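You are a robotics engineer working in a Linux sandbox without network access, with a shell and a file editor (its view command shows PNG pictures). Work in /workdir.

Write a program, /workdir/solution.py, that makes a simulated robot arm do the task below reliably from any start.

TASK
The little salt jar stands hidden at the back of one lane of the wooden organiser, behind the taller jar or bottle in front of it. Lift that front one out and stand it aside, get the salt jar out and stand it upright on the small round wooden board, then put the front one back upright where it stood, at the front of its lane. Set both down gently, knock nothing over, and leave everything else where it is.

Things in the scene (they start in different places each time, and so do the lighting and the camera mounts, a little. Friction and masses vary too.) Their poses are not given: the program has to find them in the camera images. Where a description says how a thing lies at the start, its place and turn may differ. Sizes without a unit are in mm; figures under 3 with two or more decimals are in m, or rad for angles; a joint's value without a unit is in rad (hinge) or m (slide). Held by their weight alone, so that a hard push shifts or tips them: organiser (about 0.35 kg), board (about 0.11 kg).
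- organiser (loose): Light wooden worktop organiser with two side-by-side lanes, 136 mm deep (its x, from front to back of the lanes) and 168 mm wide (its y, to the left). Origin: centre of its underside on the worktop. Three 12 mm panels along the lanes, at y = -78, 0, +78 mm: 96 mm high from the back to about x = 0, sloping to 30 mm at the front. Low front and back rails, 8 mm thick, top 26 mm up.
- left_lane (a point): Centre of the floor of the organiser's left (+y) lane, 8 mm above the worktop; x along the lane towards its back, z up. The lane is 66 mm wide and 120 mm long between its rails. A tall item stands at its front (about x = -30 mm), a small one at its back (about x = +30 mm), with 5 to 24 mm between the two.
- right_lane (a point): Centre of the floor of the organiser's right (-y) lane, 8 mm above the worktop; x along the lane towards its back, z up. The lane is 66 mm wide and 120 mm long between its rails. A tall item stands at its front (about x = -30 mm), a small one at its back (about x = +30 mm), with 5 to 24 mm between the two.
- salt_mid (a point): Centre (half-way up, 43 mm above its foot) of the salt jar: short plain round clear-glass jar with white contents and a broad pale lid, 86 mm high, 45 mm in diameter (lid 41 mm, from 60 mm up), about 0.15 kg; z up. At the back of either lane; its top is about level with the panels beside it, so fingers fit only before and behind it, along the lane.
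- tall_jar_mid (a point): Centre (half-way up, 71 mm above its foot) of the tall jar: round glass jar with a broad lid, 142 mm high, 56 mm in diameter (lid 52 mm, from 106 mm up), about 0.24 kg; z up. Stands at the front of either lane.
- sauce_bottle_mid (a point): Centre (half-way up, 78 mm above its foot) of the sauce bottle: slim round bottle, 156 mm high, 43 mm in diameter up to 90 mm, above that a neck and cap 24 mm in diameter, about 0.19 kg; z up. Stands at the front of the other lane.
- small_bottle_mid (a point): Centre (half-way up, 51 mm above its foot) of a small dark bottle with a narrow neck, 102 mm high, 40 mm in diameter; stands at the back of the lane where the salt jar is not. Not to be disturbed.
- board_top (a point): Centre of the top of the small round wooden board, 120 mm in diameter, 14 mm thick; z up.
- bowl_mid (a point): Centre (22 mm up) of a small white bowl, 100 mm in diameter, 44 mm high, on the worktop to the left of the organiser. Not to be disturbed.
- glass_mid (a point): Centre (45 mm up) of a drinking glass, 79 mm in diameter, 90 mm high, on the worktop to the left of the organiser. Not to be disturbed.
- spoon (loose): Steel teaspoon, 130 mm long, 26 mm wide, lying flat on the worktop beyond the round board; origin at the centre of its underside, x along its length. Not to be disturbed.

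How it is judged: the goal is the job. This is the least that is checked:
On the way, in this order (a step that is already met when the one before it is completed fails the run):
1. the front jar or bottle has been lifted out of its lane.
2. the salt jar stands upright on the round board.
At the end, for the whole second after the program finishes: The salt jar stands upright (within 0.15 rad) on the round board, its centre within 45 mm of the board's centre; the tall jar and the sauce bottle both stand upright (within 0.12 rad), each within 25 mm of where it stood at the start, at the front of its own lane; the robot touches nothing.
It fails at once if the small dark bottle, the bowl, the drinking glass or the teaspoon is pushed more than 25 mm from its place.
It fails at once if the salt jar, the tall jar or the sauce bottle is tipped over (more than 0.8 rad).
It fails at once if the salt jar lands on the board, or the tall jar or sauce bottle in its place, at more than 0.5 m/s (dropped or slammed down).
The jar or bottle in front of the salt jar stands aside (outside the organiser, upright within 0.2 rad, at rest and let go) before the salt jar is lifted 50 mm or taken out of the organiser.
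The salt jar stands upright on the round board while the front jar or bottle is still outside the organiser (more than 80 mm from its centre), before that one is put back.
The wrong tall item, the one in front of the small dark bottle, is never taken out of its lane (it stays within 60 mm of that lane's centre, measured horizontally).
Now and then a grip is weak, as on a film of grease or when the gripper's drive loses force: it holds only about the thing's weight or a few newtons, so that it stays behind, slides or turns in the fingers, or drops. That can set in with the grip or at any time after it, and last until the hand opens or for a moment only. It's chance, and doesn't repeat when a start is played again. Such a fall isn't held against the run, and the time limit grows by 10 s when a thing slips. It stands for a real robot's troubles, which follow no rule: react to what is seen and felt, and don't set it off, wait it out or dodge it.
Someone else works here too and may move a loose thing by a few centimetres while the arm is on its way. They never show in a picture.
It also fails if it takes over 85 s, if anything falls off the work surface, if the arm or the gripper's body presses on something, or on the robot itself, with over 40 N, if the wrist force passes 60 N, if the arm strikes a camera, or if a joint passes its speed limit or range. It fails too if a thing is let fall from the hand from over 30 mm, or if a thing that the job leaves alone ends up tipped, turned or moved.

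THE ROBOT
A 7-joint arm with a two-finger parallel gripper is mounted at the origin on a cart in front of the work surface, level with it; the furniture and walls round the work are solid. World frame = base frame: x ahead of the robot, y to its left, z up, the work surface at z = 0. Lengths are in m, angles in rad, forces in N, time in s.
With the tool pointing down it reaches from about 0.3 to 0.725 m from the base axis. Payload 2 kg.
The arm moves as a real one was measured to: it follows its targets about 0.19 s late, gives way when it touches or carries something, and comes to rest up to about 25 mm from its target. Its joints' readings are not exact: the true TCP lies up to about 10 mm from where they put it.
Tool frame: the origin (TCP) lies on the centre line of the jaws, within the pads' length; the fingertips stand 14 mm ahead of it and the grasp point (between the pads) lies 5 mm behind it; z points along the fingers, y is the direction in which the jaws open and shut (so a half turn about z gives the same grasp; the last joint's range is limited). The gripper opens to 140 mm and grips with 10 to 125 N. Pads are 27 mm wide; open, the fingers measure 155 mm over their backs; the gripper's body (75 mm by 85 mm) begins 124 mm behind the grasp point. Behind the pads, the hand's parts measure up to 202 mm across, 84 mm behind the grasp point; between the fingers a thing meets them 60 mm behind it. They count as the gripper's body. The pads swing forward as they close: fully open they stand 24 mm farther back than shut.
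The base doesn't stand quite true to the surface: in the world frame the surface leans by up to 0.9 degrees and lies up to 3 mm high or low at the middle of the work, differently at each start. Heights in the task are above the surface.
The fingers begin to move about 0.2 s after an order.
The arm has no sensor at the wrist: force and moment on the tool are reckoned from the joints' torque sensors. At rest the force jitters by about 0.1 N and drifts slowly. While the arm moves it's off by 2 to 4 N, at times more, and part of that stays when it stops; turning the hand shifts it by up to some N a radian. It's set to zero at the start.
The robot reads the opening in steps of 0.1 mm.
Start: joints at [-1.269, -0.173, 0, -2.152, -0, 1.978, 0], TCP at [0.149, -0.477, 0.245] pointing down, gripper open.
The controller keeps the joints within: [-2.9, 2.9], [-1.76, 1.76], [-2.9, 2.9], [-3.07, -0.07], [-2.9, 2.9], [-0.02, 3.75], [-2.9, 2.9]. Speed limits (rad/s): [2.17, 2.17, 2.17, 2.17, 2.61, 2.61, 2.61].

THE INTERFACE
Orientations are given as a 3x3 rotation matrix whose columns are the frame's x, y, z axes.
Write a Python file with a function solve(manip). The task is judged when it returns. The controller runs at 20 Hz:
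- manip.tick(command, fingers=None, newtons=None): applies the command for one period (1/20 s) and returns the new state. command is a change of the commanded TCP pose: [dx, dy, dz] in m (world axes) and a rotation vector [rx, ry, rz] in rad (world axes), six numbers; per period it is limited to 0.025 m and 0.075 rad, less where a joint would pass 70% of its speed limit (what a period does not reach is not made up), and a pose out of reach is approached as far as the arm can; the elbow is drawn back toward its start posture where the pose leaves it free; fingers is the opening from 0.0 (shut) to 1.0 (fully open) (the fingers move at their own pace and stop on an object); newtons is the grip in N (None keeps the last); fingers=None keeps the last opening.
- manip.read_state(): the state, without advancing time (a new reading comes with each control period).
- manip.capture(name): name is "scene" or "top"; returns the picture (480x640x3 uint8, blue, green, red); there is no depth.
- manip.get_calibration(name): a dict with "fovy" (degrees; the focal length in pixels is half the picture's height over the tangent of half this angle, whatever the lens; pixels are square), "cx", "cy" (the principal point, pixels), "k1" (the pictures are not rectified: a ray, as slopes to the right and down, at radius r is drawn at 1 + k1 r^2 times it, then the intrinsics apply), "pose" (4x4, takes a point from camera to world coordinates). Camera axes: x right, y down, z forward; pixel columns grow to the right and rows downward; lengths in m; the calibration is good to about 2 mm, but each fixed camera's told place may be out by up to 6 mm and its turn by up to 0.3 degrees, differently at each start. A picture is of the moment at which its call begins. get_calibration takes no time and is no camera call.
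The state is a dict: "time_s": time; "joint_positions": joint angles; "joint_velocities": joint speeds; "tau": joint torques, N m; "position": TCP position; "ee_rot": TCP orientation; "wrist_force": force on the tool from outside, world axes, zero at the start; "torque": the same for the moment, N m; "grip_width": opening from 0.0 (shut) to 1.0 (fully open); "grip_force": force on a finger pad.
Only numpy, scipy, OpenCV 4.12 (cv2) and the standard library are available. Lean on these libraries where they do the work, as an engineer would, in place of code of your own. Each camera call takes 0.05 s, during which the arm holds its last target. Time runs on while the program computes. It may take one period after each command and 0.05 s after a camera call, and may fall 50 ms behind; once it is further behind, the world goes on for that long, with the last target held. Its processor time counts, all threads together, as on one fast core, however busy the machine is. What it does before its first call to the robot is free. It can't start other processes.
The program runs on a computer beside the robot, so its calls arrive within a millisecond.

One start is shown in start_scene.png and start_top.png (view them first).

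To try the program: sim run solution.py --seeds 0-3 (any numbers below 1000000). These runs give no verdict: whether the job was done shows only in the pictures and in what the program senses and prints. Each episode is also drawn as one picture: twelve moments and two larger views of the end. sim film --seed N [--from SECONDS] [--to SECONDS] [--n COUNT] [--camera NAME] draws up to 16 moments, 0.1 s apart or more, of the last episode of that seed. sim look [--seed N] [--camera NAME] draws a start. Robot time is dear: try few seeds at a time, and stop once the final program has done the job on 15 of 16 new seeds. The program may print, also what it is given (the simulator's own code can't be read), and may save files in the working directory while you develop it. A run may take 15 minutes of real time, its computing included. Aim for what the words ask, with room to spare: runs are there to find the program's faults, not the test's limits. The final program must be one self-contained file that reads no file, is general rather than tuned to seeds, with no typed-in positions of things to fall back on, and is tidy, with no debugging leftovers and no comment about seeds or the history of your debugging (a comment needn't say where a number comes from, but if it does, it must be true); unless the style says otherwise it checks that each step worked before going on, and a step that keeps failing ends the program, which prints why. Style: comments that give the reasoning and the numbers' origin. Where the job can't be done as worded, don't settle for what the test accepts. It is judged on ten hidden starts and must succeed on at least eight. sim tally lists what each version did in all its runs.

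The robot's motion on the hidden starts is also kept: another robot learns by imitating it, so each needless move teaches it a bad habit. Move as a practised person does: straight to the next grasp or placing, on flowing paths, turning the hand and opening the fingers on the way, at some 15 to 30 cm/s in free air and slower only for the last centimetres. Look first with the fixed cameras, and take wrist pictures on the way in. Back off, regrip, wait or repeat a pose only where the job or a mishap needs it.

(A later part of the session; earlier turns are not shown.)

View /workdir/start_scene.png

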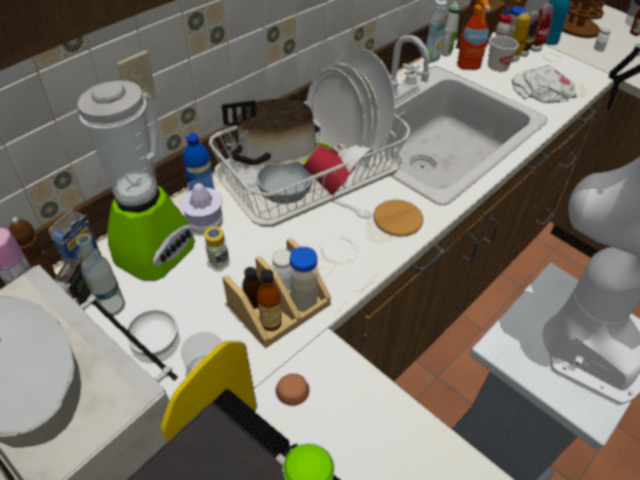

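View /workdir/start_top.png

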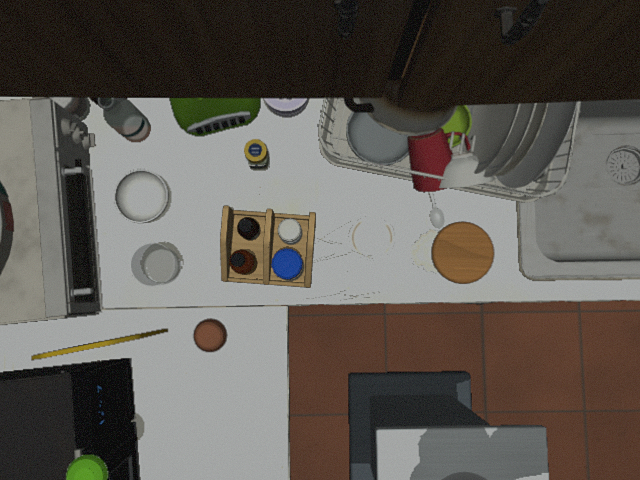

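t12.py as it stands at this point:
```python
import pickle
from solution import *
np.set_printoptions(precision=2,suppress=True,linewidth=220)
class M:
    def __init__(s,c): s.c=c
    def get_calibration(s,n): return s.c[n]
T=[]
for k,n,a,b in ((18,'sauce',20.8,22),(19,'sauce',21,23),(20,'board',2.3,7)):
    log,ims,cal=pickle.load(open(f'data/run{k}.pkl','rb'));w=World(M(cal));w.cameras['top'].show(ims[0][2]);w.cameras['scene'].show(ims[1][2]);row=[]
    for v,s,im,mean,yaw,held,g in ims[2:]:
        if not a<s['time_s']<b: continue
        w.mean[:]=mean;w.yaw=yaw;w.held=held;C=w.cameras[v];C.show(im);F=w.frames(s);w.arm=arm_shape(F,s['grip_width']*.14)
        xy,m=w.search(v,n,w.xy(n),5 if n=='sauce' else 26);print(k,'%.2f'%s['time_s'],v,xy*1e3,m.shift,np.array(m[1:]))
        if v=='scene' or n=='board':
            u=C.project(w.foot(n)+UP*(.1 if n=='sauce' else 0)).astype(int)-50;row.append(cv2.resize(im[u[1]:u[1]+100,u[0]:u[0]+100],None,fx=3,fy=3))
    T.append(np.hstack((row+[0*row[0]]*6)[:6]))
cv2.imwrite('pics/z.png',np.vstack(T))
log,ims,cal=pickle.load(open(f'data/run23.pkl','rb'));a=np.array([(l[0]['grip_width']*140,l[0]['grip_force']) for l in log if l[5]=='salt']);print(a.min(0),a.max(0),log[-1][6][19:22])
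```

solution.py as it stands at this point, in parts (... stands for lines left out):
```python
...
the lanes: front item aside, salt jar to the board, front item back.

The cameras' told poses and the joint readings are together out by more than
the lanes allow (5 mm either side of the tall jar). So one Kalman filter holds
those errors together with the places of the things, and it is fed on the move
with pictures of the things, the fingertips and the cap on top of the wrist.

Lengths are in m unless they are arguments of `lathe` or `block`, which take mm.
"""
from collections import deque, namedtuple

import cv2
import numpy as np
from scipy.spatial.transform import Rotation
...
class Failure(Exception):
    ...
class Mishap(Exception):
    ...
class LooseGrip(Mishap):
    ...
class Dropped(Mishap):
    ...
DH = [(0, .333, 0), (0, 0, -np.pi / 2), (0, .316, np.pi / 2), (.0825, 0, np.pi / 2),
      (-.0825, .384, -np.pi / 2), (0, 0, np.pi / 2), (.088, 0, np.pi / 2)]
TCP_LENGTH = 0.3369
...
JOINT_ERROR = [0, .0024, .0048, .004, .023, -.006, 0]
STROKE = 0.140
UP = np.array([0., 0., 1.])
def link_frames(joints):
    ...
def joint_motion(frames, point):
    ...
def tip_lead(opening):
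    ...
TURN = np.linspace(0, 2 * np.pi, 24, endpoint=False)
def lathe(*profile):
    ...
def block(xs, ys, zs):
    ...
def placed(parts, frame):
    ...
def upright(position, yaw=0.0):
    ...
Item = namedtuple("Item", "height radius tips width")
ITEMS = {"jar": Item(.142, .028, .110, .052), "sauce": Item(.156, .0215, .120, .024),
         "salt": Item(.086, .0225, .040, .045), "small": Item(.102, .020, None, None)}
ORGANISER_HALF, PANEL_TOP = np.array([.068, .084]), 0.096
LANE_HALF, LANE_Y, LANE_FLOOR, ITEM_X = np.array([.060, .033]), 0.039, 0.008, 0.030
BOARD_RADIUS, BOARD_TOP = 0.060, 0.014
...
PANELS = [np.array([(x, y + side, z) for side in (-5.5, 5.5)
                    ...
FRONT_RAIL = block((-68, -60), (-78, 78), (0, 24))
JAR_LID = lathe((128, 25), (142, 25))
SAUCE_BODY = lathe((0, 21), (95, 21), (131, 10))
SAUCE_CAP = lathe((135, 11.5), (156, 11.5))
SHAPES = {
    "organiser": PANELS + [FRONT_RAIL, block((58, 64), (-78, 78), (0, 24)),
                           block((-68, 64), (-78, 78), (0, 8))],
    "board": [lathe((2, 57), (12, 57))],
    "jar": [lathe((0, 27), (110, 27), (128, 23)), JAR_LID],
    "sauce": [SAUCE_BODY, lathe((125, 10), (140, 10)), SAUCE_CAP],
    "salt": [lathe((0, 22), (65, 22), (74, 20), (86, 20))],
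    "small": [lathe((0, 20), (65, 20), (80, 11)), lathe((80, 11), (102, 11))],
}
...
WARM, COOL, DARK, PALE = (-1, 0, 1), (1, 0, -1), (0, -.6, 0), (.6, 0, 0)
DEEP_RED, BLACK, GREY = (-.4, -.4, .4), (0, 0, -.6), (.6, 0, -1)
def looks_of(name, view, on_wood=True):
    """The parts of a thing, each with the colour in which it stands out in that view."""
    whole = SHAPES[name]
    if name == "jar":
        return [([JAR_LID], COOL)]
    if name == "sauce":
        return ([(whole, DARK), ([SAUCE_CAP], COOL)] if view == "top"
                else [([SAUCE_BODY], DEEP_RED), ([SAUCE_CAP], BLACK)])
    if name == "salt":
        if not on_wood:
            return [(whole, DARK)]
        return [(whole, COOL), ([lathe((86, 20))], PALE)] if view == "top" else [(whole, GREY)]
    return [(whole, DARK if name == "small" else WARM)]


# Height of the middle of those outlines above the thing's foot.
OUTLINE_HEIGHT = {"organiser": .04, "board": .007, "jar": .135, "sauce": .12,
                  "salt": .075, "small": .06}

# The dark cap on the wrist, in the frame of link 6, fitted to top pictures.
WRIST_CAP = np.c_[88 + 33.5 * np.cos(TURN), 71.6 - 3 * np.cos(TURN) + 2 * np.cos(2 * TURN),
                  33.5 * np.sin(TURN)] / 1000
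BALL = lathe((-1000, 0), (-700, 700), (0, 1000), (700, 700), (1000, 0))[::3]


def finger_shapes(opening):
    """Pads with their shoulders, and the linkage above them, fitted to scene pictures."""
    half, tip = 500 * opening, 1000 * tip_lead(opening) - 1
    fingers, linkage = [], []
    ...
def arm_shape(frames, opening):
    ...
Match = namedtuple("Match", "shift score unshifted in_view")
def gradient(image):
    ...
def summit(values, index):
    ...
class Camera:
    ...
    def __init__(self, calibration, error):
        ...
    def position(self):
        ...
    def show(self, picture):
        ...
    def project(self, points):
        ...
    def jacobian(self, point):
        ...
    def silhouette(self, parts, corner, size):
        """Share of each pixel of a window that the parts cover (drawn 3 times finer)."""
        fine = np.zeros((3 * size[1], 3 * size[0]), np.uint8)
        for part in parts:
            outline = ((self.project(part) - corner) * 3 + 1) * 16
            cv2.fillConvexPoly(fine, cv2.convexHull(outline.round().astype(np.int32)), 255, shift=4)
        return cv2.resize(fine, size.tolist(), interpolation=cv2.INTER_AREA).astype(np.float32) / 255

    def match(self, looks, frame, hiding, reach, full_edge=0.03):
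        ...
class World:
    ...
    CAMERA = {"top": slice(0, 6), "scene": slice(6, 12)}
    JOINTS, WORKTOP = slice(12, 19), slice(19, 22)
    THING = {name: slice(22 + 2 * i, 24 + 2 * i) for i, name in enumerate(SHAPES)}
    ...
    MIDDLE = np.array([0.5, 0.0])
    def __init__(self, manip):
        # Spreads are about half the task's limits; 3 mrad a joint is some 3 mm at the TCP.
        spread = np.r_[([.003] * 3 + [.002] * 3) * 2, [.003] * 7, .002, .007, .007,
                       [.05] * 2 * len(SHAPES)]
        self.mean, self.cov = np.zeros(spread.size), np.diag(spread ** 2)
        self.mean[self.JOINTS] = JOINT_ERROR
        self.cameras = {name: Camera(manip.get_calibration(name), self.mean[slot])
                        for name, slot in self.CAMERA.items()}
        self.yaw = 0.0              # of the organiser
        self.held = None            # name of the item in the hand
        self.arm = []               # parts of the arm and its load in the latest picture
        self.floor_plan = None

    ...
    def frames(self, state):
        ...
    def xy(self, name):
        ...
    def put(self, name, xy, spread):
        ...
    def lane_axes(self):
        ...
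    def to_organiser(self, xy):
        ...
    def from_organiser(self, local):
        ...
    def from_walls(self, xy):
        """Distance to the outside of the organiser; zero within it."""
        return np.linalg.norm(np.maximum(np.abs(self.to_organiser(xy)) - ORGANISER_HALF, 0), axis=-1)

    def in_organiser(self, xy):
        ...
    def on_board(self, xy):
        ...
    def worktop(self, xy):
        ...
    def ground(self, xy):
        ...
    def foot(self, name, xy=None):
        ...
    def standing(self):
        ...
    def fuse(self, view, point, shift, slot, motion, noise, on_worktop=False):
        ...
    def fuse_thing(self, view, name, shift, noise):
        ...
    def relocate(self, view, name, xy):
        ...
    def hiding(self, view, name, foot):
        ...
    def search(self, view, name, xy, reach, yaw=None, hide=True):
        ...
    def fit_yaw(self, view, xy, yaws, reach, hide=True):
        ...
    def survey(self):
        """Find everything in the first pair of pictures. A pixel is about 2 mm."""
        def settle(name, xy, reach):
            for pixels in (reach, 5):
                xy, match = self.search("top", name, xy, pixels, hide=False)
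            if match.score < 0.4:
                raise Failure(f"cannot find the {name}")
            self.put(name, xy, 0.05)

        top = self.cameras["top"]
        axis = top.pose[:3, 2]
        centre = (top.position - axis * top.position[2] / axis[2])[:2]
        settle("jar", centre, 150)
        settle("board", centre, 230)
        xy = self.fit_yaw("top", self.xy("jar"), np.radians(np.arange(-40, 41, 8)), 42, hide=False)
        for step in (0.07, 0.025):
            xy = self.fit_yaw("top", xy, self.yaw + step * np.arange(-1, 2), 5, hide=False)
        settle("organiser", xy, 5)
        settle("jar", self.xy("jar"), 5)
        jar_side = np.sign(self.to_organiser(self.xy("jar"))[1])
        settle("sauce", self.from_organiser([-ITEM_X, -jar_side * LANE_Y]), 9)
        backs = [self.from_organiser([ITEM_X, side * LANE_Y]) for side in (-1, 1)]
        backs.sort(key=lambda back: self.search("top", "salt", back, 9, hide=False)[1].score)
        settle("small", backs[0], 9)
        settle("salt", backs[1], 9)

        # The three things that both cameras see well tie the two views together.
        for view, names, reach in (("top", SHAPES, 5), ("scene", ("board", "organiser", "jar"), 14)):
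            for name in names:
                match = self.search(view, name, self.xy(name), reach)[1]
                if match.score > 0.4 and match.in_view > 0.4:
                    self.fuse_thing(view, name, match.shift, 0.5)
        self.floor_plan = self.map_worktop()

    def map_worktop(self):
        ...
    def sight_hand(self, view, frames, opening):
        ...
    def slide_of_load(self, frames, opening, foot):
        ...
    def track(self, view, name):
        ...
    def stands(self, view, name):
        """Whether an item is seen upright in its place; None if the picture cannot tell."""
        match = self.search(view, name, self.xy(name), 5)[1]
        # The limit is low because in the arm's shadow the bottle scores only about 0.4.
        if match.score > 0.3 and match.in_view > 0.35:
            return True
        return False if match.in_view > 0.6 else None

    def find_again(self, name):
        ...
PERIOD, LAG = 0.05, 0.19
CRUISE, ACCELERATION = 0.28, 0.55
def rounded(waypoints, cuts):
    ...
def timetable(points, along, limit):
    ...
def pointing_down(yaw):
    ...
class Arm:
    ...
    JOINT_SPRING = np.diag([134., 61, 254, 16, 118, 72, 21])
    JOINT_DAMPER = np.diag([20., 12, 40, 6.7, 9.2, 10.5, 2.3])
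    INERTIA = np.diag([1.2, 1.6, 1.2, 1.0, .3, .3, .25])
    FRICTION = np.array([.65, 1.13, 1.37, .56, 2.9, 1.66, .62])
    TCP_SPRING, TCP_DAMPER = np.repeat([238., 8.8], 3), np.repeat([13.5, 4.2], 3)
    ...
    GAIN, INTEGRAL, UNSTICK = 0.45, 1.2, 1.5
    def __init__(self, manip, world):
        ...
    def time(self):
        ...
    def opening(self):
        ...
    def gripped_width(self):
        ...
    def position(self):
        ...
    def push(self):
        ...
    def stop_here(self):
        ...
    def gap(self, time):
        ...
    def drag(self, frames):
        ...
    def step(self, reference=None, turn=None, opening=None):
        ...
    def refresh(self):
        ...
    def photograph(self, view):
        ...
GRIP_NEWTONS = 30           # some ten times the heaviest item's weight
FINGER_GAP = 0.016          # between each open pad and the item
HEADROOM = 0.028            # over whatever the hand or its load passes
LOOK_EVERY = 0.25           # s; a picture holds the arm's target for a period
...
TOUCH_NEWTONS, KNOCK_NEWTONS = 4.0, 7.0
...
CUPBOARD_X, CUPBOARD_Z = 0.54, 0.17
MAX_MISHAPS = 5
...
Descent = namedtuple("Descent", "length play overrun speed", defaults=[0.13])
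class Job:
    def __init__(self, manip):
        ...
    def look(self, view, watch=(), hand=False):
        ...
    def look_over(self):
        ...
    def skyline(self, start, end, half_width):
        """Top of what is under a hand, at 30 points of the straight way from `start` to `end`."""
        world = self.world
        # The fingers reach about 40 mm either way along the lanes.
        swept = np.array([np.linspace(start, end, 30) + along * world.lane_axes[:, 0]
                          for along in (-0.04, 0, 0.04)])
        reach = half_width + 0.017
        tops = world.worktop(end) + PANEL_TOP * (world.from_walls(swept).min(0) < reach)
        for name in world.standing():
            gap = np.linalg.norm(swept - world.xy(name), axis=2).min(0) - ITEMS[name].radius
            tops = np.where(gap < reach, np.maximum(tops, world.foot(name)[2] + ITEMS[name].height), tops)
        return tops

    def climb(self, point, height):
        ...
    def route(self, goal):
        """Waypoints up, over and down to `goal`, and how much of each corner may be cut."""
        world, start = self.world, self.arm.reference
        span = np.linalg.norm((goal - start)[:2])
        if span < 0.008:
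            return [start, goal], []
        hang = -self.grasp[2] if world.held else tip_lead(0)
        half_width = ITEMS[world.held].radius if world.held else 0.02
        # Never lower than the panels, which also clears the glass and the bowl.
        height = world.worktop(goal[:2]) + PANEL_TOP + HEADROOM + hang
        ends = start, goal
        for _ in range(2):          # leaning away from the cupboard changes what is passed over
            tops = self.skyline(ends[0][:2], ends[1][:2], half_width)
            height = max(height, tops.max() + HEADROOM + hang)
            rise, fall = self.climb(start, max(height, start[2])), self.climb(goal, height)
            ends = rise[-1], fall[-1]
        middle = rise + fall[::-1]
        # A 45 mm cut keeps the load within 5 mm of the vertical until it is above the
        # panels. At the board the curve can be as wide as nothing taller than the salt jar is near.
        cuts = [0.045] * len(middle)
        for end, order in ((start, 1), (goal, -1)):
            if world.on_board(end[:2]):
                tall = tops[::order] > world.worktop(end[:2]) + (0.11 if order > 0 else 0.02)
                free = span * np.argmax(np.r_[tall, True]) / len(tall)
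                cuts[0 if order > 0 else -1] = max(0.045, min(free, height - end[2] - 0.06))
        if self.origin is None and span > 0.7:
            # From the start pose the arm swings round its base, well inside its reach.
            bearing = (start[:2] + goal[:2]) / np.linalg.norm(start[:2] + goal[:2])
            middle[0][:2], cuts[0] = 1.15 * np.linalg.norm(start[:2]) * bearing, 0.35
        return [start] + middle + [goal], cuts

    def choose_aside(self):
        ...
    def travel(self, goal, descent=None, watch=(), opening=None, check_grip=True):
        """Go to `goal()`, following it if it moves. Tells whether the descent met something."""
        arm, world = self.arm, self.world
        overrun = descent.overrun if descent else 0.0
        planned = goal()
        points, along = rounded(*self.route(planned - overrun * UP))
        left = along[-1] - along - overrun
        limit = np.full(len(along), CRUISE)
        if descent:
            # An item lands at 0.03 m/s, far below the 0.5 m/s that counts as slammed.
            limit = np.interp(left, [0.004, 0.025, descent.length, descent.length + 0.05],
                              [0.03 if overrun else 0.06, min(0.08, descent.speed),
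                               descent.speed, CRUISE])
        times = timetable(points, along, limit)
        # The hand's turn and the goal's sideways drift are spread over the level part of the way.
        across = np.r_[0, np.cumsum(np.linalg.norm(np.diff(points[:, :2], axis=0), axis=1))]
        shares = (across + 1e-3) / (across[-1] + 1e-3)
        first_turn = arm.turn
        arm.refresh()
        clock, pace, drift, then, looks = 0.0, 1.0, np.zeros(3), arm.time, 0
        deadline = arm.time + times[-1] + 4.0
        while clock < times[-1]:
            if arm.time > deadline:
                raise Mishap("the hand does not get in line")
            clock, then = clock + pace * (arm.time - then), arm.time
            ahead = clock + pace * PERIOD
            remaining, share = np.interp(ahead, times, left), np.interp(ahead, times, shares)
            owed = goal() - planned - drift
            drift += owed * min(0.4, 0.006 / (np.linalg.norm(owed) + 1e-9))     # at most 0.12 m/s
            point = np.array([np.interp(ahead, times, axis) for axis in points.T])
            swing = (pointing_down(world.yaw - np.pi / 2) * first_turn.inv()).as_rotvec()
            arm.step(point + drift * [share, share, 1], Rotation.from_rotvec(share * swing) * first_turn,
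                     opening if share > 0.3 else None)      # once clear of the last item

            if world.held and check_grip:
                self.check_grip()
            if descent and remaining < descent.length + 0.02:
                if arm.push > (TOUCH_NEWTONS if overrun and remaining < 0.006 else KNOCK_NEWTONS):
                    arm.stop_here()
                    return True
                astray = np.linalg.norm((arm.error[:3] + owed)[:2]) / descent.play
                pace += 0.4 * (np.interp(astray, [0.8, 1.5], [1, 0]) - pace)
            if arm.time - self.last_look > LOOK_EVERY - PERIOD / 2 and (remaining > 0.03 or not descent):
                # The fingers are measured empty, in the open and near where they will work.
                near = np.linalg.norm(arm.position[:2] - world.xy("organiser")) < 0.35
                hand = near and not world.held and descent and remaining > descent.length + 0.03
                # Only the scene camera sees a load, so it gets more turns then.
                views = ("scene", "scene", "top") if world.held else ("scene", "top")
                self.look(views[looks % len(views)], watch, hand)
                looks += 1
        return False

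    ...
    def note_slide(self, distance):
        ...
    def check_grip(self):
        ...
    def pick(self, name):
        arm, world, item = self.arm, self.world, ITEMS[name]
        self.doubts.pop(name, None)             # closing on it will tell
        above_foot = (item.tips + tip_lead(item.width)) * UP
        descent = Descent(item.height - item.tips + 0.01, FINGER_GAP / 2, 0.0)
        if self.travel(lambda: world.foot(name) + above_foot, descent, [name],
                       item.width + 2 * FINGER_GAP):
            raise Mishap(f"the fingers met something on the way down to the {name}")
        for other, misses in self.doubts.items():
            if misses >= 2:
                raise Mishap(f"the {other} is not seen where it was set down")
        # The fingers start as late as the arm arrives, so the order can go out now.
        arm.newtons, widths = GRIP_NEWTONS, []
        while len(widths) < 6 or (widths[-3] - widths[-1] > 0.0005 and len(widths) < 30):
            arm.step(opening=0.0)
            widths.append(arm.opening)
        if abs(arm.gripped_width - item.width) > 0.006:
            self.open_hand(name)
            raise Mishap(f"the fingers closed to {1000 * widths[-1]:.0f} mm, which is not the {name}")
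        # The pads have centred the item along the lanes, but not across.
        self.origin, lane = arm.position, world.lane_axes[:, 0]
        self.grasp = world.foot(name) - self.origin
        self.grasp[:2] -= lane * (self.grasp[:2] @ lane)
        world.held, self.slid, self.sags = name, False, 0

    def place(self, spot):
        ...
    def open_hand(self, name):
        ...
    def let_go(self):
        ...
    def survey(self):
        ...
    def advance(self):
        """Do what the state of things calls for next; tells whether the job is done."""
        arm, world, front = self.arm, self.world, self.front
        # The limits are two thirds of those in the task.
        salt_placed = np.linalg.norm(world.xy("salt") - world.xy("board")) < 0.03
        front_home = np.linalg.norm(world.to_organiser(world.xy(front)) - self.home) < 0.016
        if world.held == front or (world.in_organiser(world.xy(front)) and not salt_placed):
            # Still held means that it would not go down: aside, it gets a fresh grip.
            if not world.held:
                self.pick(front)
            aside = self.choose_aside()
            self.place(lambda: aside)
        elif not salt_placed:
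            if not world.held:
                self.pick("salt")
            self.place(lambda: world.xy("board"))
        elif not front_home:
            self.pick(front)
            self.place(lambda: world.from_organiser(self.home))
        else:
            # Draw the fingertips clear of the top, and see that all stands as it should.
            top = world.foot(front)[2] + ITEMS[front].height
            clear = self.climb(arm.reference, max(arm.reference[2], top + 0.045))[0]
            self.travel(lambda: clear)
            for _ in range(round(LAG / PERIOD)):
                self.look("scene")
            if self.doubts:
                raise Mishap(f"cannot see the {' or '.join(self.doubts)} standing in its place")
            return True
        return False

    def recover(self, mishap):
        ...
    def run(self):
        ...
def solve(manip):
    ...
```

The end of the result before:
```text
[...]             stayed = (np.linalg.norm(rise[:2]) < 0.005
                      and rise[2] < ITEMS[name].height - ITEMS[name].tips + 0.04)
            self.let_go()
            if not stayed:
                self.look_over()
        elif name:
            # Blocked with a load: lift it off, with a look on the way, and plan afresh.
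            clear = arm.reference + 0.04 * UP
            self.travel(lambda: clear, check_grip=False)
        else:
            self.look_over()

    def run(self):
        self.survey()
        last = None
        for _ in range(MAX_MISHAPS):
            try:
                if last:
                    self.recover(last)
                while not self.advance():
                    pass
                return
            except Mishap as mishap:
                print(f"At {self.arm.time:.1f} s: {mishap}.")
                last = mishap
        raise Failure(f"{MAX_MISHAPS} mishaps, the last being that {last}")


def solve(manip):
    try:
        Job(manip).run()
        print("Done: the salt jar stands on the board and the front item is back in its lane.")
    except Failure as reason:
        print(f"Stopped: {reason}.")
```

```bash
cd /workdir; python3 - <<'E'
s=open('solution.py').read()
def rep(a,b):
    global s
    assert s.count(a)==1,(s.count(a),a)
    s=s.replace(a,b)
rep('''        # Never lower than the panels''','''        if world.on_board(goal[:2]):
            # The board may yet be pushed a few centimetres, and the way with it.
            half_width = half_width + np.linspace(0, 0.035, 30)
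        # Never lower than the panels''')
rep('''        # A 45 mm cut keeps the load within 5 mm of the vertical until it is above the
        # panels. At the board the curve can be as wide as nothing taller than the salt jar is near.
''','''        # With a 45 mm cut the load rises within 5 mm of the vertical until it is above
        # the panels. At the board the curve widens into the room that there is, leaving
        # 60 mm straight; on the way out the salt jar's own top (0.10) is not in the way.
''')
rep("match.score > 0.3 and","match.score > 0.33 and")
rep('''        return cv2.resize(fine, size.tolist(), interpolation=cv2.INTER_AREA).astype(np.float32) / 255''','''        return cv2.resize(fine, size.tolist(), interpolation=cv2.INTER_AREA) / np.float32(255)''')
rep('''        return np.linalg.norm(np.maximum(np.abs(self.to_organiser(xy)) - ORGANISER_HALF, 0), axis=-1)''','''        beyond = np.abs(self.to_organiser(xy)) - ORGANISER_HALF
        return np.linalg.norm(np.maximum(beyond, 0), axis=-1)''')
rep('''        for view, names, reach in (("top", SHAPES, 5), ("scene", ("board", "organiser", "jar"), 14)):''','''        shared = "board", "organiser", "jar"
        for view, names, reach in (("top", SHAPES, 5), ("scene", shared, 14)):''')
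rep('''            tops = np.where(gap < reach, np.maximum(tops, world.foot(name)[2] + ITEMS[name].height), tops)''','''            top = world.foot(name)[2] + ITEMS[name].height
            tops = np.where(gap < reach, np.maximum(tops, top), tops)''')
rep('''            arm.step(point + drift * [share, share, 1], Rotation.from_rotvec(share * swing) * first_turn,
''','''            arm.step(point + drift * [share, share, 1],
                     Rotation.from_rotvec(share * swing) * first_turn,
''')
rep('''            if arm.time - self.last_look > LOOK_EVERY - PERIOD / 2 and (remaining > 0.03 or not descent):
''','''            due = arm.time - self.last_look > LOOK_EVERY - PERIOD / 2
            if due and (remaining > 0.03 or not descent):
''')
rep('''f"the fingers closed to {1000 * widths[-1]:.0f} mm, which is not the {name}"''','''f"the fingers closed to {1000 * widths[-1]:.0f} mm, not on the {name}"''')
rep("Lengths are in m unless they are arguments of `lathe` or `block`, which take mm.","Lengths are in m, except that outlines for the cameras are written in mm.")
rep("        # The limits are two thirds of those in the task.","        # The limits are about two thirds of those in the task.")
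rep("# Spreads are about half the task's limits;","# Spreads are roughly half the task's limits;")
rep('''BALL = lathe(''','''# A coarse ball of unit radius.
BALL = lathe(''')
rep("        for step in (0.07, 0.025):","        for step in (0.07, 0.025):      # rad")
open('solution.py','w').write(s)
E
sed -n '/def on_board/,/def climb/p' solution.py
cat > t14.py <<'E'
exec(open('t12.py').read().split('T=[]')[0])
T=[]
for k in (0,2,10,13,15,17,19,20,21,22,23):
    log,ims,cal=pickle.load(open(f'data/run{k}.pkl','rb'));w=World(M(cal));C=w.cameras['scene'];o=[]
    sc=[i for i in ims if i[0]=='scene'];w.mean[:]=sc[-1][3];w.yaw=sc[-1][4]
    for v,s,im,*_ in (sc[0],sc[-1]):
        C.show(im);w.arm=arm_shape(w.frames(sc[-1][1]),.08);o.append([w.search('scene',n,w.xy(n),8)[0] for n in('organiser','jar','sauce')])
    print(k,'end minus start, mm: organiser, jar, sauce',((np.array(o[1])-o[0])*1e3).round(1).tolist())
E
python3 t14.py
```

```text
    def on_board(self, xy):
        return np.linalg.norm(xy - self.xy("board")) < BOARD_RADIUS

    def worktop(self, xy):
        return self.mean[self.WORKTOP] @ np.r_[1, xy - self.MIDDLE]

    def ground(self, xy):
        """The point on which an item stands at `xy`."""
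        level = LANE_FLOOR if self.in_organiser(xy) else BOARD_TOP if self.on_board(xy) else 0.0
        return np.r_[xy, self.worktop(xy) + level]

    def foot(self, name, xy=None):
        xy = self.xy(name) if xy is None else xy
        return self.ground(xy) if name in ITEMS else np.r_[xy, self.worktop(xy)]

    def standing(self):
        return [name for name in ITEMS if name != self.held]

    # -- measuring
    def fuse(self, view, point, shift, slot, motion, noise, on_worktop=False):
        """Use the sighting of `point`, which the states in `slot` move by `motion`."""
        camera = self.cameras[view]
        lens = camera.jacobian(point)
        rows = np.zeros((2, self.mean.size))
        rows[:, self.CAMERA[view]] = np.c_[-lens, np.cross(lens, point - camera.position)]
        rows[:, slot] = lens @ motion
        if on_worktop:
            rows[:, self.WORKTOP] = np.outer(lens[:, 2], np.r_[1, point[:2] - self.MIDDLE])
        weight = np.linalg.inv(rows @ self.cov @ rows.T + noise ** 2 * np.eye(2))
        if shift @ weight @ shift < 16:         # beyond 4 sigma it is a false match
            gain = self.cov @ rows.T @ weight
            self.mean += gain @ shift
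            self.cov -= gain @ rows @ self.cov

    def fuse_thing(self, view, name, shift, noise):
        point = self.foot(name) + OUTLINE_HEIGHT[name] * UP
        self.fuse(view, point, shift, self.THING[name], np.eye(3)[:, :2], noise, on_worktop=True)

    def relocate(self, view, name, xy):
        """Take a new place from a picture, so that it shares that camera's later corrections."""
        self.put(name, xy, 0.05)
        self.fuse_thing(view, name, np.zeros(2), 0.5)

    def hiding(self, view, name, foot):
        """The parts of other things that may cover the outline of one at `foot`."""
        eye = self.cameras[view].position
        parts = []
        for other in self.standing():
            nearer = np.linalg.norm(self.xy(other) - eye[:2]) < np.linalg.norm(foot[:2] - eye[:2])
            if other != name and (name not in ITEMS or (view == "scene" and nearer)):
                parts += placed(SHAPES[other], upright(self.foot(other)))
        if view == "scene" and name != "organiser":
            # That camera looks from the front left.
            side = self.to_organiser(foot[:2])[1]
            walls = [panel for panel in PANELS if panel[0, 1] > side]
            if self.in_organiser(foot[:2]):
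                walls.append(FRONT_RAIL)
            parts += placed(walls, upright(self.foot("organiser"), self.yaw))
        return parts

    def search(self, view, name, xy, reach, yaw=None, hide=True):
        """Best place for a thing within `reach` pixels of `xy`, and the match."""
        camera, foot = self.cameras[view], self.foot(name, xy)
        hiding = self.arm + self.hiding(view, name, foot) if hide else []
        looks = looks_of(name, view, self.in_organiser(xy) or self.on_board(xy))
        match = camera.match(looks, upright(foot, self.yaw if yaw is None else yaw), hiding, reach)
        lens = camera.jacobian(foot + OUTLINE_HEIGHT[name] * UP)
        return xy + np.linalg.solve(lens[:, :2], match.shift), match

    def fit_yaw(self, view, xy, yaws, reach, hide=True):
        """Turn the organiser to the best of the evenly spaced `yaws`; returns its place."""
        found = [self.search(view, "organiser", xy, reach, yaw, hide) for yaw in yaws]
        scores = [match.score for _, match in found]
        best = int(np.argmax(scores))
        self.yaw = np.interp(summit(scores, best), range(len(yaws)), yaws)
        return found[best][0]

    def survey(self):
        """Find everything in the first pair of pictures. A pixel is about 2 mm."""
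        def settle(name, xy, reach):
            for pixels in (reach, 5):
                xy, match = self.search("top", name, xy, pixels, hide=False)
            if match.score < 0.4:
                raise Failure(f"cannot find the {name}")
            self.put(name, xy, 0.05)

        top = self.cameras["top"]
        axis = top.pose[:3, 2]
        centre = (top.position - axis * top.position[2] / axis[2])[:2]
        settle("jar", centre, 150)
        settle("board", centre, 230)
        xy = self.fit_yaw("top", self.xy("jar"), np.radians(np.arange(-40, 41, 8)), 42, hide=False)
        for step in (0.07, 0.025):      # rad
            xy = self.fit_yaw("top", xy, self.yaw + step * np.arange(-1, 2), 5, hide=False)
        settle("organiser", xy, 5)
        settle("jar", self.xy("jar"), 5)
        jar_side = np.sign(self.to_organiser(self.xy("jar"))[1])
        settle("sauce", self.from_organiser([-ITEM_X, -jar_side * LANE_Y]), 9)
        backs = [self.from_organiser([ITEM_X, side * LANE_Y]) for side in (-1, 1)]
        backs.sort(key=lambda back: self.search("top", "salt", back, 9, hide=False)[1].score)
        settle("small", backs[0], 9)
        settle("salt", backs[1], 9)

        # The three things that both cameras see well tie the two views together.
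        shared = "board", "organiser", "jar"
        for view, names, reach in (("top", SHAPES, 5), ("scene", shared, 14)):
            for name in names:
                match = self.search(view, name, self.xy(name), reach)[1]
                if match.score > 0.4 and match.in_view > 0.4:
                    self.fuse_thing(view, name, match.shift, 0.5)
        self.floor_plan = self.map_worktop()

    def map_worktop(self):
        """Grid of points round the organiser and their distance to anything but bare worktop.

        Whatever is coloured, dark or has an edge counts as in the way. That takes
        in the glass, the bowl, the spoon and the worktop's rim; shadows too, which
        only costs room.
        """
        cell, top = 0.002, self.cameras["top"]
        steps = np.arange(-0.3, 0.3, cell)
        grid = np.dstack(np.meshgrid(steps, steps, indexing="ij")) + self.xy("organiser")
        level = np.full(grid.shape[:2], self.worktop(self.xy("organiser")))
        pixels = top.project(np.dstack([grid, level])).astype(np.float32)
        plan = cv2.remap(top.picture, pixels, None, cv2.INTER_LINEAR)
        plan = (cv2.medianBlur(plan, 5) / top.white).astype(np.float32)     # wipes out scratches
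        shade = np.log(plan + 0.05)
        slope = np.linalg.norm(gradient(np.ascontiguousarray(shade[..., 0])), axis=2)
        busy = (slope > 0.022) | (np.ptp(shade, axis=2) > 0.2) | (plan[..., 1] < 0.3)
        _, labels, stats, _ = cv2.connectedComponentsWithStats(busy.astype(np.uint8))
        busy &= stats[labels, cv2.CC_STAT_AREA] > 12                        # crumbs and noise
        room = cell * cv2.distanceTransform(np.pad(~busy[1:-1, 1:-1], 1).astype(np.uint8),
                                            cv2.DIST_L2, 5)
        return grid[::4, ::4].reshape(-1, 2), room[::4, ::4].ravel()

    def sight_hand(self, view, frames, opening):
        """Correct the joint readings by the wrist's cap (top) or the fingers (scene)."""
        camera = self.cameras[view]
        if view == "top":
            point = placed([WRIST_CAP], frames[5])[0].mean(0)
            match = camera.match([([WRIST_CAP], DARK)], frames[5], [], 14)
            good = match.score > 0.6 and match.in_view > 0.95
        else:
            fingers, linkage = finger_shapes(opening)
            point = frames[7][:3, 3] - 0.02 * frames[7][:3, 2]
            match = camera.match([(fingers, DARK)], frames[7], placed(linkage, frames[7]), 12, 0.1)
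            good = match.score > 0.35 and match.in_view > 0.55
        if good:
            self.fuse(view, point, match.shift, self.JOINTS, joint_motion(frames, point)[:3], 0.5)

    def slide_of_load(self, frames, opening, foot):
        """How far below `foot` the scene camera clearly sees the held jar or bottle; else 0."""
        camera, tcp = self.cameras["scene"], frames[7]
        hand = placed(sum(finger_shapes(opening), []), tcp)
        near = [part for part in hand if (part.mean(0) - tcp[:3, 3])[:2] @ self.lane_axes[:, 0] < 0]
        match = camera.match(looks_of(self.held, "scene")[:1], upright(foot),
                             near + self.hiding("scene", self.held, foot), 16)
        # Between the pads it can only move across the lanes or down.
        across, rise = np.linalg.solve(
            camera.jacobian(foot) @ np.c_[np.r_[self.lane_axes[:, 1], 0], UP], match.shift)
        # A firmly held item scatters by 3 mm in this measure.
        clear = match.score > 0.55 and match.unshifted < 0.75 * match.score and match.in_view > 0.3
        return -rise if clear and rise < -0.009 and abs(across) < 0.008 else 0.0

    def track(self, view, name):
        """Follow a thing if someone has moved it, by up to about 50 mm (26 pixels)."""
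        if view == "scene" and name in ("sauce", "salt") and self.from_walls(self.xy(name)) < 0.02:
            return                  # from the side these two are confused with their neighbours
        xy, match = self.search(view, name, self.xy(name), 26)
        # It has moved only if it fits badly in the old place and well in a new one.
        if (match.in_view < 0.35 or match.score < 0.25 or match.unshifted > 0.6 * match.score
                or np.linalg.norm(match.shift) < 1.5):
            return
        old_yaw = self.yaw
        if name == "organiser":
            for step in (0.1, 0.03):
                xy = self.fit_yaw(view, xy, self.yaw + step * np.arange(-1, 2), 6)
        xy, match = self.search(view, name, xy, 4)
        new_yaw, self.yaw = self.yaw, old_yaw
        if match.score < 0.55 or match.in_view < 0.35:
            return
        # What stands in the organiser or on the board goes with it.
        carries = {"organiser": self.in_organiser, "board": self.on_board}.get(name)
        riders = {item: (self.xy(item) - self.xy(name)) @ self.lane_axes
                  for item in self.standing() if carries and carries(self.xy(item))}
        self.yaw = new_yaw
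        self.relocate(view, name, xy)
        for item, local in riders.items():
            self.relocate(view, item, xy + self.lane_axes @ local)

    def stands(self, view, name):
        """Whether an item is seen upright in its place; None if the picture cannot tell."""
        match = self.search(view, name, self.xy(name), 5)[1]
        # The limit is low because in the arm's shadow the bottle scores only about 0.4.
        if match.score > 0.33 and match.in_view > 0.35:
            return True
        return False if match.in_view > 0.6 else None

    def find_again(self, name):
        """Search the top picture within some 160 mm of an item's last place for it, upright."""
        others = np.array([self.xy(other) for other in self.standing() if other != name])
        steps = np.arange(-0.135, 0.136, 0.045)
        best, best_score = None, 0.55
        for offset in np.dstack(np.meshgrid(steps, steps)).reshape(-1, 2):
            xy = self.search("top", name, self.xy(name) + offset, 14)[0]
            xy, match = self.search("top", name, xy, 4)
            apart = np.linalg.norm(others - xy, axis=1).min() > 0.035
            if apart and match.in_view > 0.6 and match.score > best_score:
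                best, best_score = xy, match.score
        if best is None:
            raise Failure(f"the {name} is not standing anywhere in sight; it may have fallen over")
        self.relocate("top", name, best)


# ---------------------------------------------------------------- moving
PERIOD, LAG = 0.05, 0.19
CRUISE, ACCELERATION = 0.28, 0.55


def rounded(waypoints, cuts):
    """Points about 1 mm apart along the waypoints, each corner cut by a parabola."""
    points = np.array(waypoints)
    legs = np.diff(points, axis=0)
    lengths = np.linalg.norm(legs, axis=1) + 1e-9
    cuts = np.r_[0, cuts, 0]
    share = np.minimum(1, lengths / (cuts[:-1] + cuts[1:] + 1e-9))     # two cuts share a leg
    u = np.linspace(0, 1, 60)[:, None]
    curve = [points[:1]]
    for i in range(1, len(legs)):
        back, ahead = (legs[j] / lengths[j] * cuts[i] * share[j] for j in (i - 1, i))
        curve.append(points[i] - back * (1 - u) ** 2 + ahead * u ** 2)
    curve = np.vstack(curve + [points[-1:]])
    along = np.r_[0, np.cumsum(np.linalg.norm(np.diff(curve, axis=0), axis=1))]
    even = np.linspace(0, along[-1], int(along[-1] / 0.001) + 4)
    return np.column_stack([np.interp(even, along, axis) for axis in curve.T]), even


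def timetable(points, along, limit):
    """Time at each point, for the fastest pass within `limit` and ACCELERATION."""
    step = max(along[1], 1e-6)
    bend = np.linalg.norm(np.gradient(np.gradient(points, axis=0), axis=0), axis=1) / step ** 2
    square = np.minimum(limit ** 2, ACCELERATION / (bend + 1e-6))
    square[[0, -1]] = 0
    ramp = 2 * ACCELERATION * step * np.arange(len(along))
    square = np.minimum(np.minimum.accumulate(square - ramp) + ramp,
                        np.minimum.accumulate((square + ramp)[::-1])[::-1] - ramp)
    speed = np.sqrt(np.maximum(square, 0))
    return np.r_[0, np.cumsum(2 * step / (speed[1:] + speed[:-1]))]


def pointing_down(yaw):
    return Rotation.from_euler("xz", [np.pi, yaw])


class Arm:
    """Makes the true TCP follow a reference pose, LAG behind it."""

    # Left alone, friction throws the hand up to 10 mm off its line whenever a joint
    # reverses. This model of the joints (N m per rad, per rad/s, per rad/s^2, and
    # N m), with a spring and damper at the TCP, says how to lead the command against
    # that. Inertia is a rough estimate; the rest was fitted to recorded moves.
    JOINT_SPRING = np.diag([134., 61, 254, 16, 118, 72, 21])
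    JOINT_DAMPER = np.diag([20., 12, 40, 6.7, 9.2, 10.5, 2.3])
    INERTIA = np.diag([1.2, 1.6, 1.2, 1.0, .3, .3, .25])
    FRICTION = np.array([.65, 1.13, 1.37, .56, 2.9, 1.66, .62])
    TCP_SPRING, TCP_DAMPER = np.repeat([238., 8.8], 3), np.repeat([13.5, 4.2], 3)
    # Feedback on what the model misses (the last two per second); much more and the
    # lagging arm rings at about 2 Hz.
    GAIN, INTEGRAL, UNSTICK = 0.45, 1.2, 1.5

    def __init__(self, manip, world):
        self.manip, self.world = manip, world
        self.state = manip.read_state()
        self.command = self.state["position"].copy(), Rotation.from_matrix(self.state["ee_rot"])
        self.trim, self.error, self.lead = np.zeros((3, 6))
        self.trail = deque(maxlen=12)       # time, position and turn of recent references
        self.forces = deque(maxlen=12)
        self.newtons = None
        self.turn = Rotation.from_matrix(world.frames(self.state)[7][:3, :3])
        self.stop_here()

    @property
    def time(self):
        return self.state["time_s"]

    @property
    def opening(self):
        return self.state["grip_width"] * STROKE

    @property
    def gripped_width(self):
        """Width of what is gripped: the pads were measured to give up to 1.8 mm at 30 N."""
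        return self.opening + 6e-5 * min(self.state["grip_force"], 70)

    @property
    def position(self):
        return self.world.frames(self.state)[7][:3, 3]

    @property
    def push(self):
        """Rise of the upward force over its level 0.3 to 0.6 s ago, which cancels its drift."""
        forces = list(self.forces)
        return forces[-1] - np.median(forces[:6]) if len(forces) > 6 else 0.0

    def stop_here(self):
        """Drop the part of the reference that the arm has not yet travelled."""
        self.reference = self.position
        self.trail.clear()
        self.forces.clear()         # the jolt of stopping must not pass for a touch
        self.error[:] = 0

    def gap(self, time):
        """From where the arm is to where the reference was at `time`: shift and turn."""
        times, aims, turns = map(np.array, zip(*self.trail))
        gaps = np.c_[aims - self.state["position"],
                     Rotation.from_matrix(turns @ self.state["ee_rot"].T).as_rotvec()]
        return np.stack([np.interp(time, times, gap) for gap in gaps.T], -1)

    def drag(self, frames):
        """How far the command must lead the reference for the arm to stay on its line."""
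        newest, middle, oldest = self.gap(self.time + PERIOD - 0.075 * np.arange(3))
        velocity = (newest - oldest) / 0.15
        acceleration = (newest - 2 * middle + oldest) / 0.075 ** 2
        jacobian = joint_motion(frames, frames[7][:3, 3])
        inverse = np.linalg.pinv(jacobian)
        spring = self.JOINT_SPRING + jacobian.T * self.TCP_SPRING @ jacobian
        damper = self.JOINT_DAMPER + jacobian.T * self.TCP_DAMPER @ jacobian
        # A joint's friction is met in the direction in which it ought to turn,
        # the elbow's own drift included.
        elbow = (np.eye(7) - inverse @ jacobian) @ self.state["joint_velocities"]
        heading = np.tanh((inverse @ (velocity + self.UNSTICK * self.error) + elbow) / 0.015)
        torque = (self.FRICTION * heading + damper @ inverse @ velocity
                  + self.INERTIA @ inverse @ acceleration)
        # The damping's share of LAG, about 0.135 s, is the same for all axes and is left in.
        return jacobian @ np.linalg.solve(spring, torque) - 0.135 * velocity

    def step(self, reference=None, turn=None, opening=None):
        """One control period, toward a new reference pose or else the last."""
        if reference is not None:
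            self.reference, self.turn = reference, turn
        frames = self.world.frames(self.state)
        # The reference as the joints' own readings would put it.
        aim = self.reference + self.state["position"] - frames[7][:3, 3]
        aim_turn = Rotation.from_matrix(self.state["ee_rot"] @ frames[7][:3, :3].T) * self.turn
        self.trail.append((self.time + PERIOD, aim, aim_turn.as_matrix()))

        self.lead += 0.4 * (self.drag(frames) - self.lead)      # smoothed, against chatter
        nudge = self.lead + self.trim + self.GAIN * self.error
        move = aim + nudge[:3] - self.command[0]
        spin = (Rotation.from_rotvec(nudge[3:]) * aim_turn * self.command[1].inv()).as_rotvec()
        # Keep within a period's limits, so that `command` stays what the controller holds.
        move *= min(1, 0.0249 / (np.linalg.norm(move) + 1e-9))
        spin *= min(1, 0.0749 / (np.linalg.norm(spin) + 1e-9))
        self.command = self.command[0] + move, Rotation.from_rotvec(spin) * self.command[1]
        self.state = self.manip.tick(np.r_[move, spin],
                                     None if opening is None else opening / STROKE, self.newtons)
        self.forces.append(self.state["wrist_force"][2])

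        self.error = self.gap(self.time - LAG)
        self.trim = np.clip(self.trim + self.INTEGRAL * PERIOD * self.error, -0.06, 0.06)

    def refresh(self):
        """Catch up with time that passed without a command."""
        self.state = self.manip.read_state()

    def photograph(self, view):
        """Take a picture; returns the links' frames and the opening that it shows."""
        self.refresh()
        shown = self.world.frames(self.state), self.opening
        self.world.cameras[view].show(self.manip.capture(view))
        self.refresh()
        return shown


# ---------------------------------------------------------------- the job
GRIP_NEWTONS = 30           # some ten times the heaviest item's weight
FINGER_GAP = 0.016          # between each open pad and the item
HEADROOM = 0.028            # over whatever the hand or its load passes
LOOK_EVERY = 0.25           # s; a picture holds the arm's target for a period
# The force reading wanders by up to 3 N on the way down. Where the ground is
# expected a little more means touch; anywhere else it takes a clear knock.
TOUCH_NEWTONS, KNOCK_NEWTONS = 4.0, 7.0
# The wall cupboard's lower edge, triangulated from both cameras, is at x = 0.60
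# to 0.62, z = 0.61. The wrist is 45 mm in radius and ends 0.42 above the TCP, so
# the TCP stays either before CUPBOARD_X or below CUPBOARD_Z.
CUPBOARD_X, CUPBOARD_Z = 0.54, 0.17
MAX_MISHAPS = 5

# The careful end of a move: over its last `length` the hand slows from `speed`,
# feels for contact and holds back while more than `play` out of line. It may carry
# on for `overrun` beyond the goal to find the ground.
Descent = namedtuple("Descent", "length play overrun speed", defaults=[0.13])


class Job:
    def __init__(self, manip):
        self.world = World(manip)
        self.arm = Arm(manip, self.world)
        self.front = None           # the tall item in front of the salt jar
        self.home = None            # its place in the organiser's frame
        self.origin = None          # TCP where the held item was gripped
        self.grasp = None           # foot of the held item, from the TCP
        self.slid, self.sags = False, 0
        self.doubts = {}            # items set down and not yet seen: pictures without them
        self.last_look = 0.0

    # -- looking
    def look(self, view, watch=(), hand=False):
        """Take a picture: follow the things in `watch`, check the load and what was set down."""
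        world = self.world
        frames, opening = self.arm.photograph(view)
        self.last_look = self.arm.time
        if hand:
            world.sight_hand(view, frames, opening)
        world.arm = arm_shape(frames, opening)
        if world.held:
            foot = frames[7][:3, 3] + self.grasp
            world.arm += placed(SHAPES[world.held], upright(foot))
            if view == "scene" and world.held != "salt":
                self.note_slide(world.slide_of_load(frames, opening, foot))
        for name in ("organiser", "board", *watch):
            world.track(view, name)
        for name in list(self.doubts):
            seen = world.stands(view, name)
            if seen:
                del self.doubts[name]
            elif seen is not None:
                self.doubts[name] += 1

    def look_over(self):
        """Swing the arm out of the top camera's way and find whatever is not in its place."""
        world = self.world
        xy = world.xy("board") - [0.03, 0.2]
        height = self.skyline(self.arm.reference[:2], xy, 0.02).max() + HEADROOM + tip_lead(0)
        self.travel(lambda: np.r_[xy, height])
        self.look("top")
        for name in ("jar", "sauce", "salt"):
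            if name != world.held and not world.stands("top", name):
                world.find_again(name)
        self.doubts.clear()

    # -- planning
    def skyline(self, start, end, half_width):
        """Top of what is under a hand, at 30 points of the straight way from `start` to `end`."""
        world = self.world
        # The fingers reach about 40 mm either way along the lanes.
        swept = np.array([np.linspace(start, end, 30) + along * world.lane_axes[:, 0]
                          for along in (-0.04, 0, 0.04)])
        reach = half_width + 0.017
        tops = world.worktop(end) + PANEL_TOP * (world.from_walls(swept).min(0) < reach)
        for name in world.standing():
            gap = np.linalg.norm(swept - world.xy(name), axis=2).min(0) - ITEMS[name].radius
            top = world.foot(name)[2] + ITEMS[name].height
            tops = np.where(gap < reach, np.maximum(tops, top), tops)
        return tops

    def climb(self, point, height):
0 end minus start, mm: organiser, jar, sauce [[-0.7, 0.3], [-1.0, 0.6], [2.9, -5.0]]
2 end minus start, mm: organiser, jar, sauce [[0.1, -0.3], [-0.2, 0.3], [21.1, -33.9]]
10 end minus start, mm: organiser, jar, sauce [[-0.7, 0.4], [0.0, 0.0], [-2.5, 3.1]]
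13 end minus start, mm: organiser, jar, sauce [[-0.3, 0.4], [-14.9, -4.9], [-1.5, 21.3]]
15 end minus start, mm: organiser, jar, sauce [[-0.3, -0.1], [0.1, 0.1], [0.0, -0.0]]
17 end minus start, mm: organiser, jar, sauce [[-0.1, 0.3], [0.0, -0.0], [0.7, -0.0]]
19 end minus start, mm: organiser, jar, sauce [[-0.0, 0.1], [-0.5, 0.5], [1.4, -1.0]]
20 end minus start, mm: organiser, jar, sauce [[0.1, -0.0], [-0.3, 0.2], [2.2, 2.4]]
21 end minus start, mm: organiser, jar, sauce [[-0.1, 0.1], [-0.6, 1.2], [-0.8, 2.5]]
22 end minus start, mm: organiser, jar, sauce [[-0.3, 0.1], [-0.5, 0.3], [2.1, 0.9]]
23 end minus start, mm: organiser, jar, sauce [[0.5, 0.3], [-0.7, 0.7], [-0.7, 0.8]]
```

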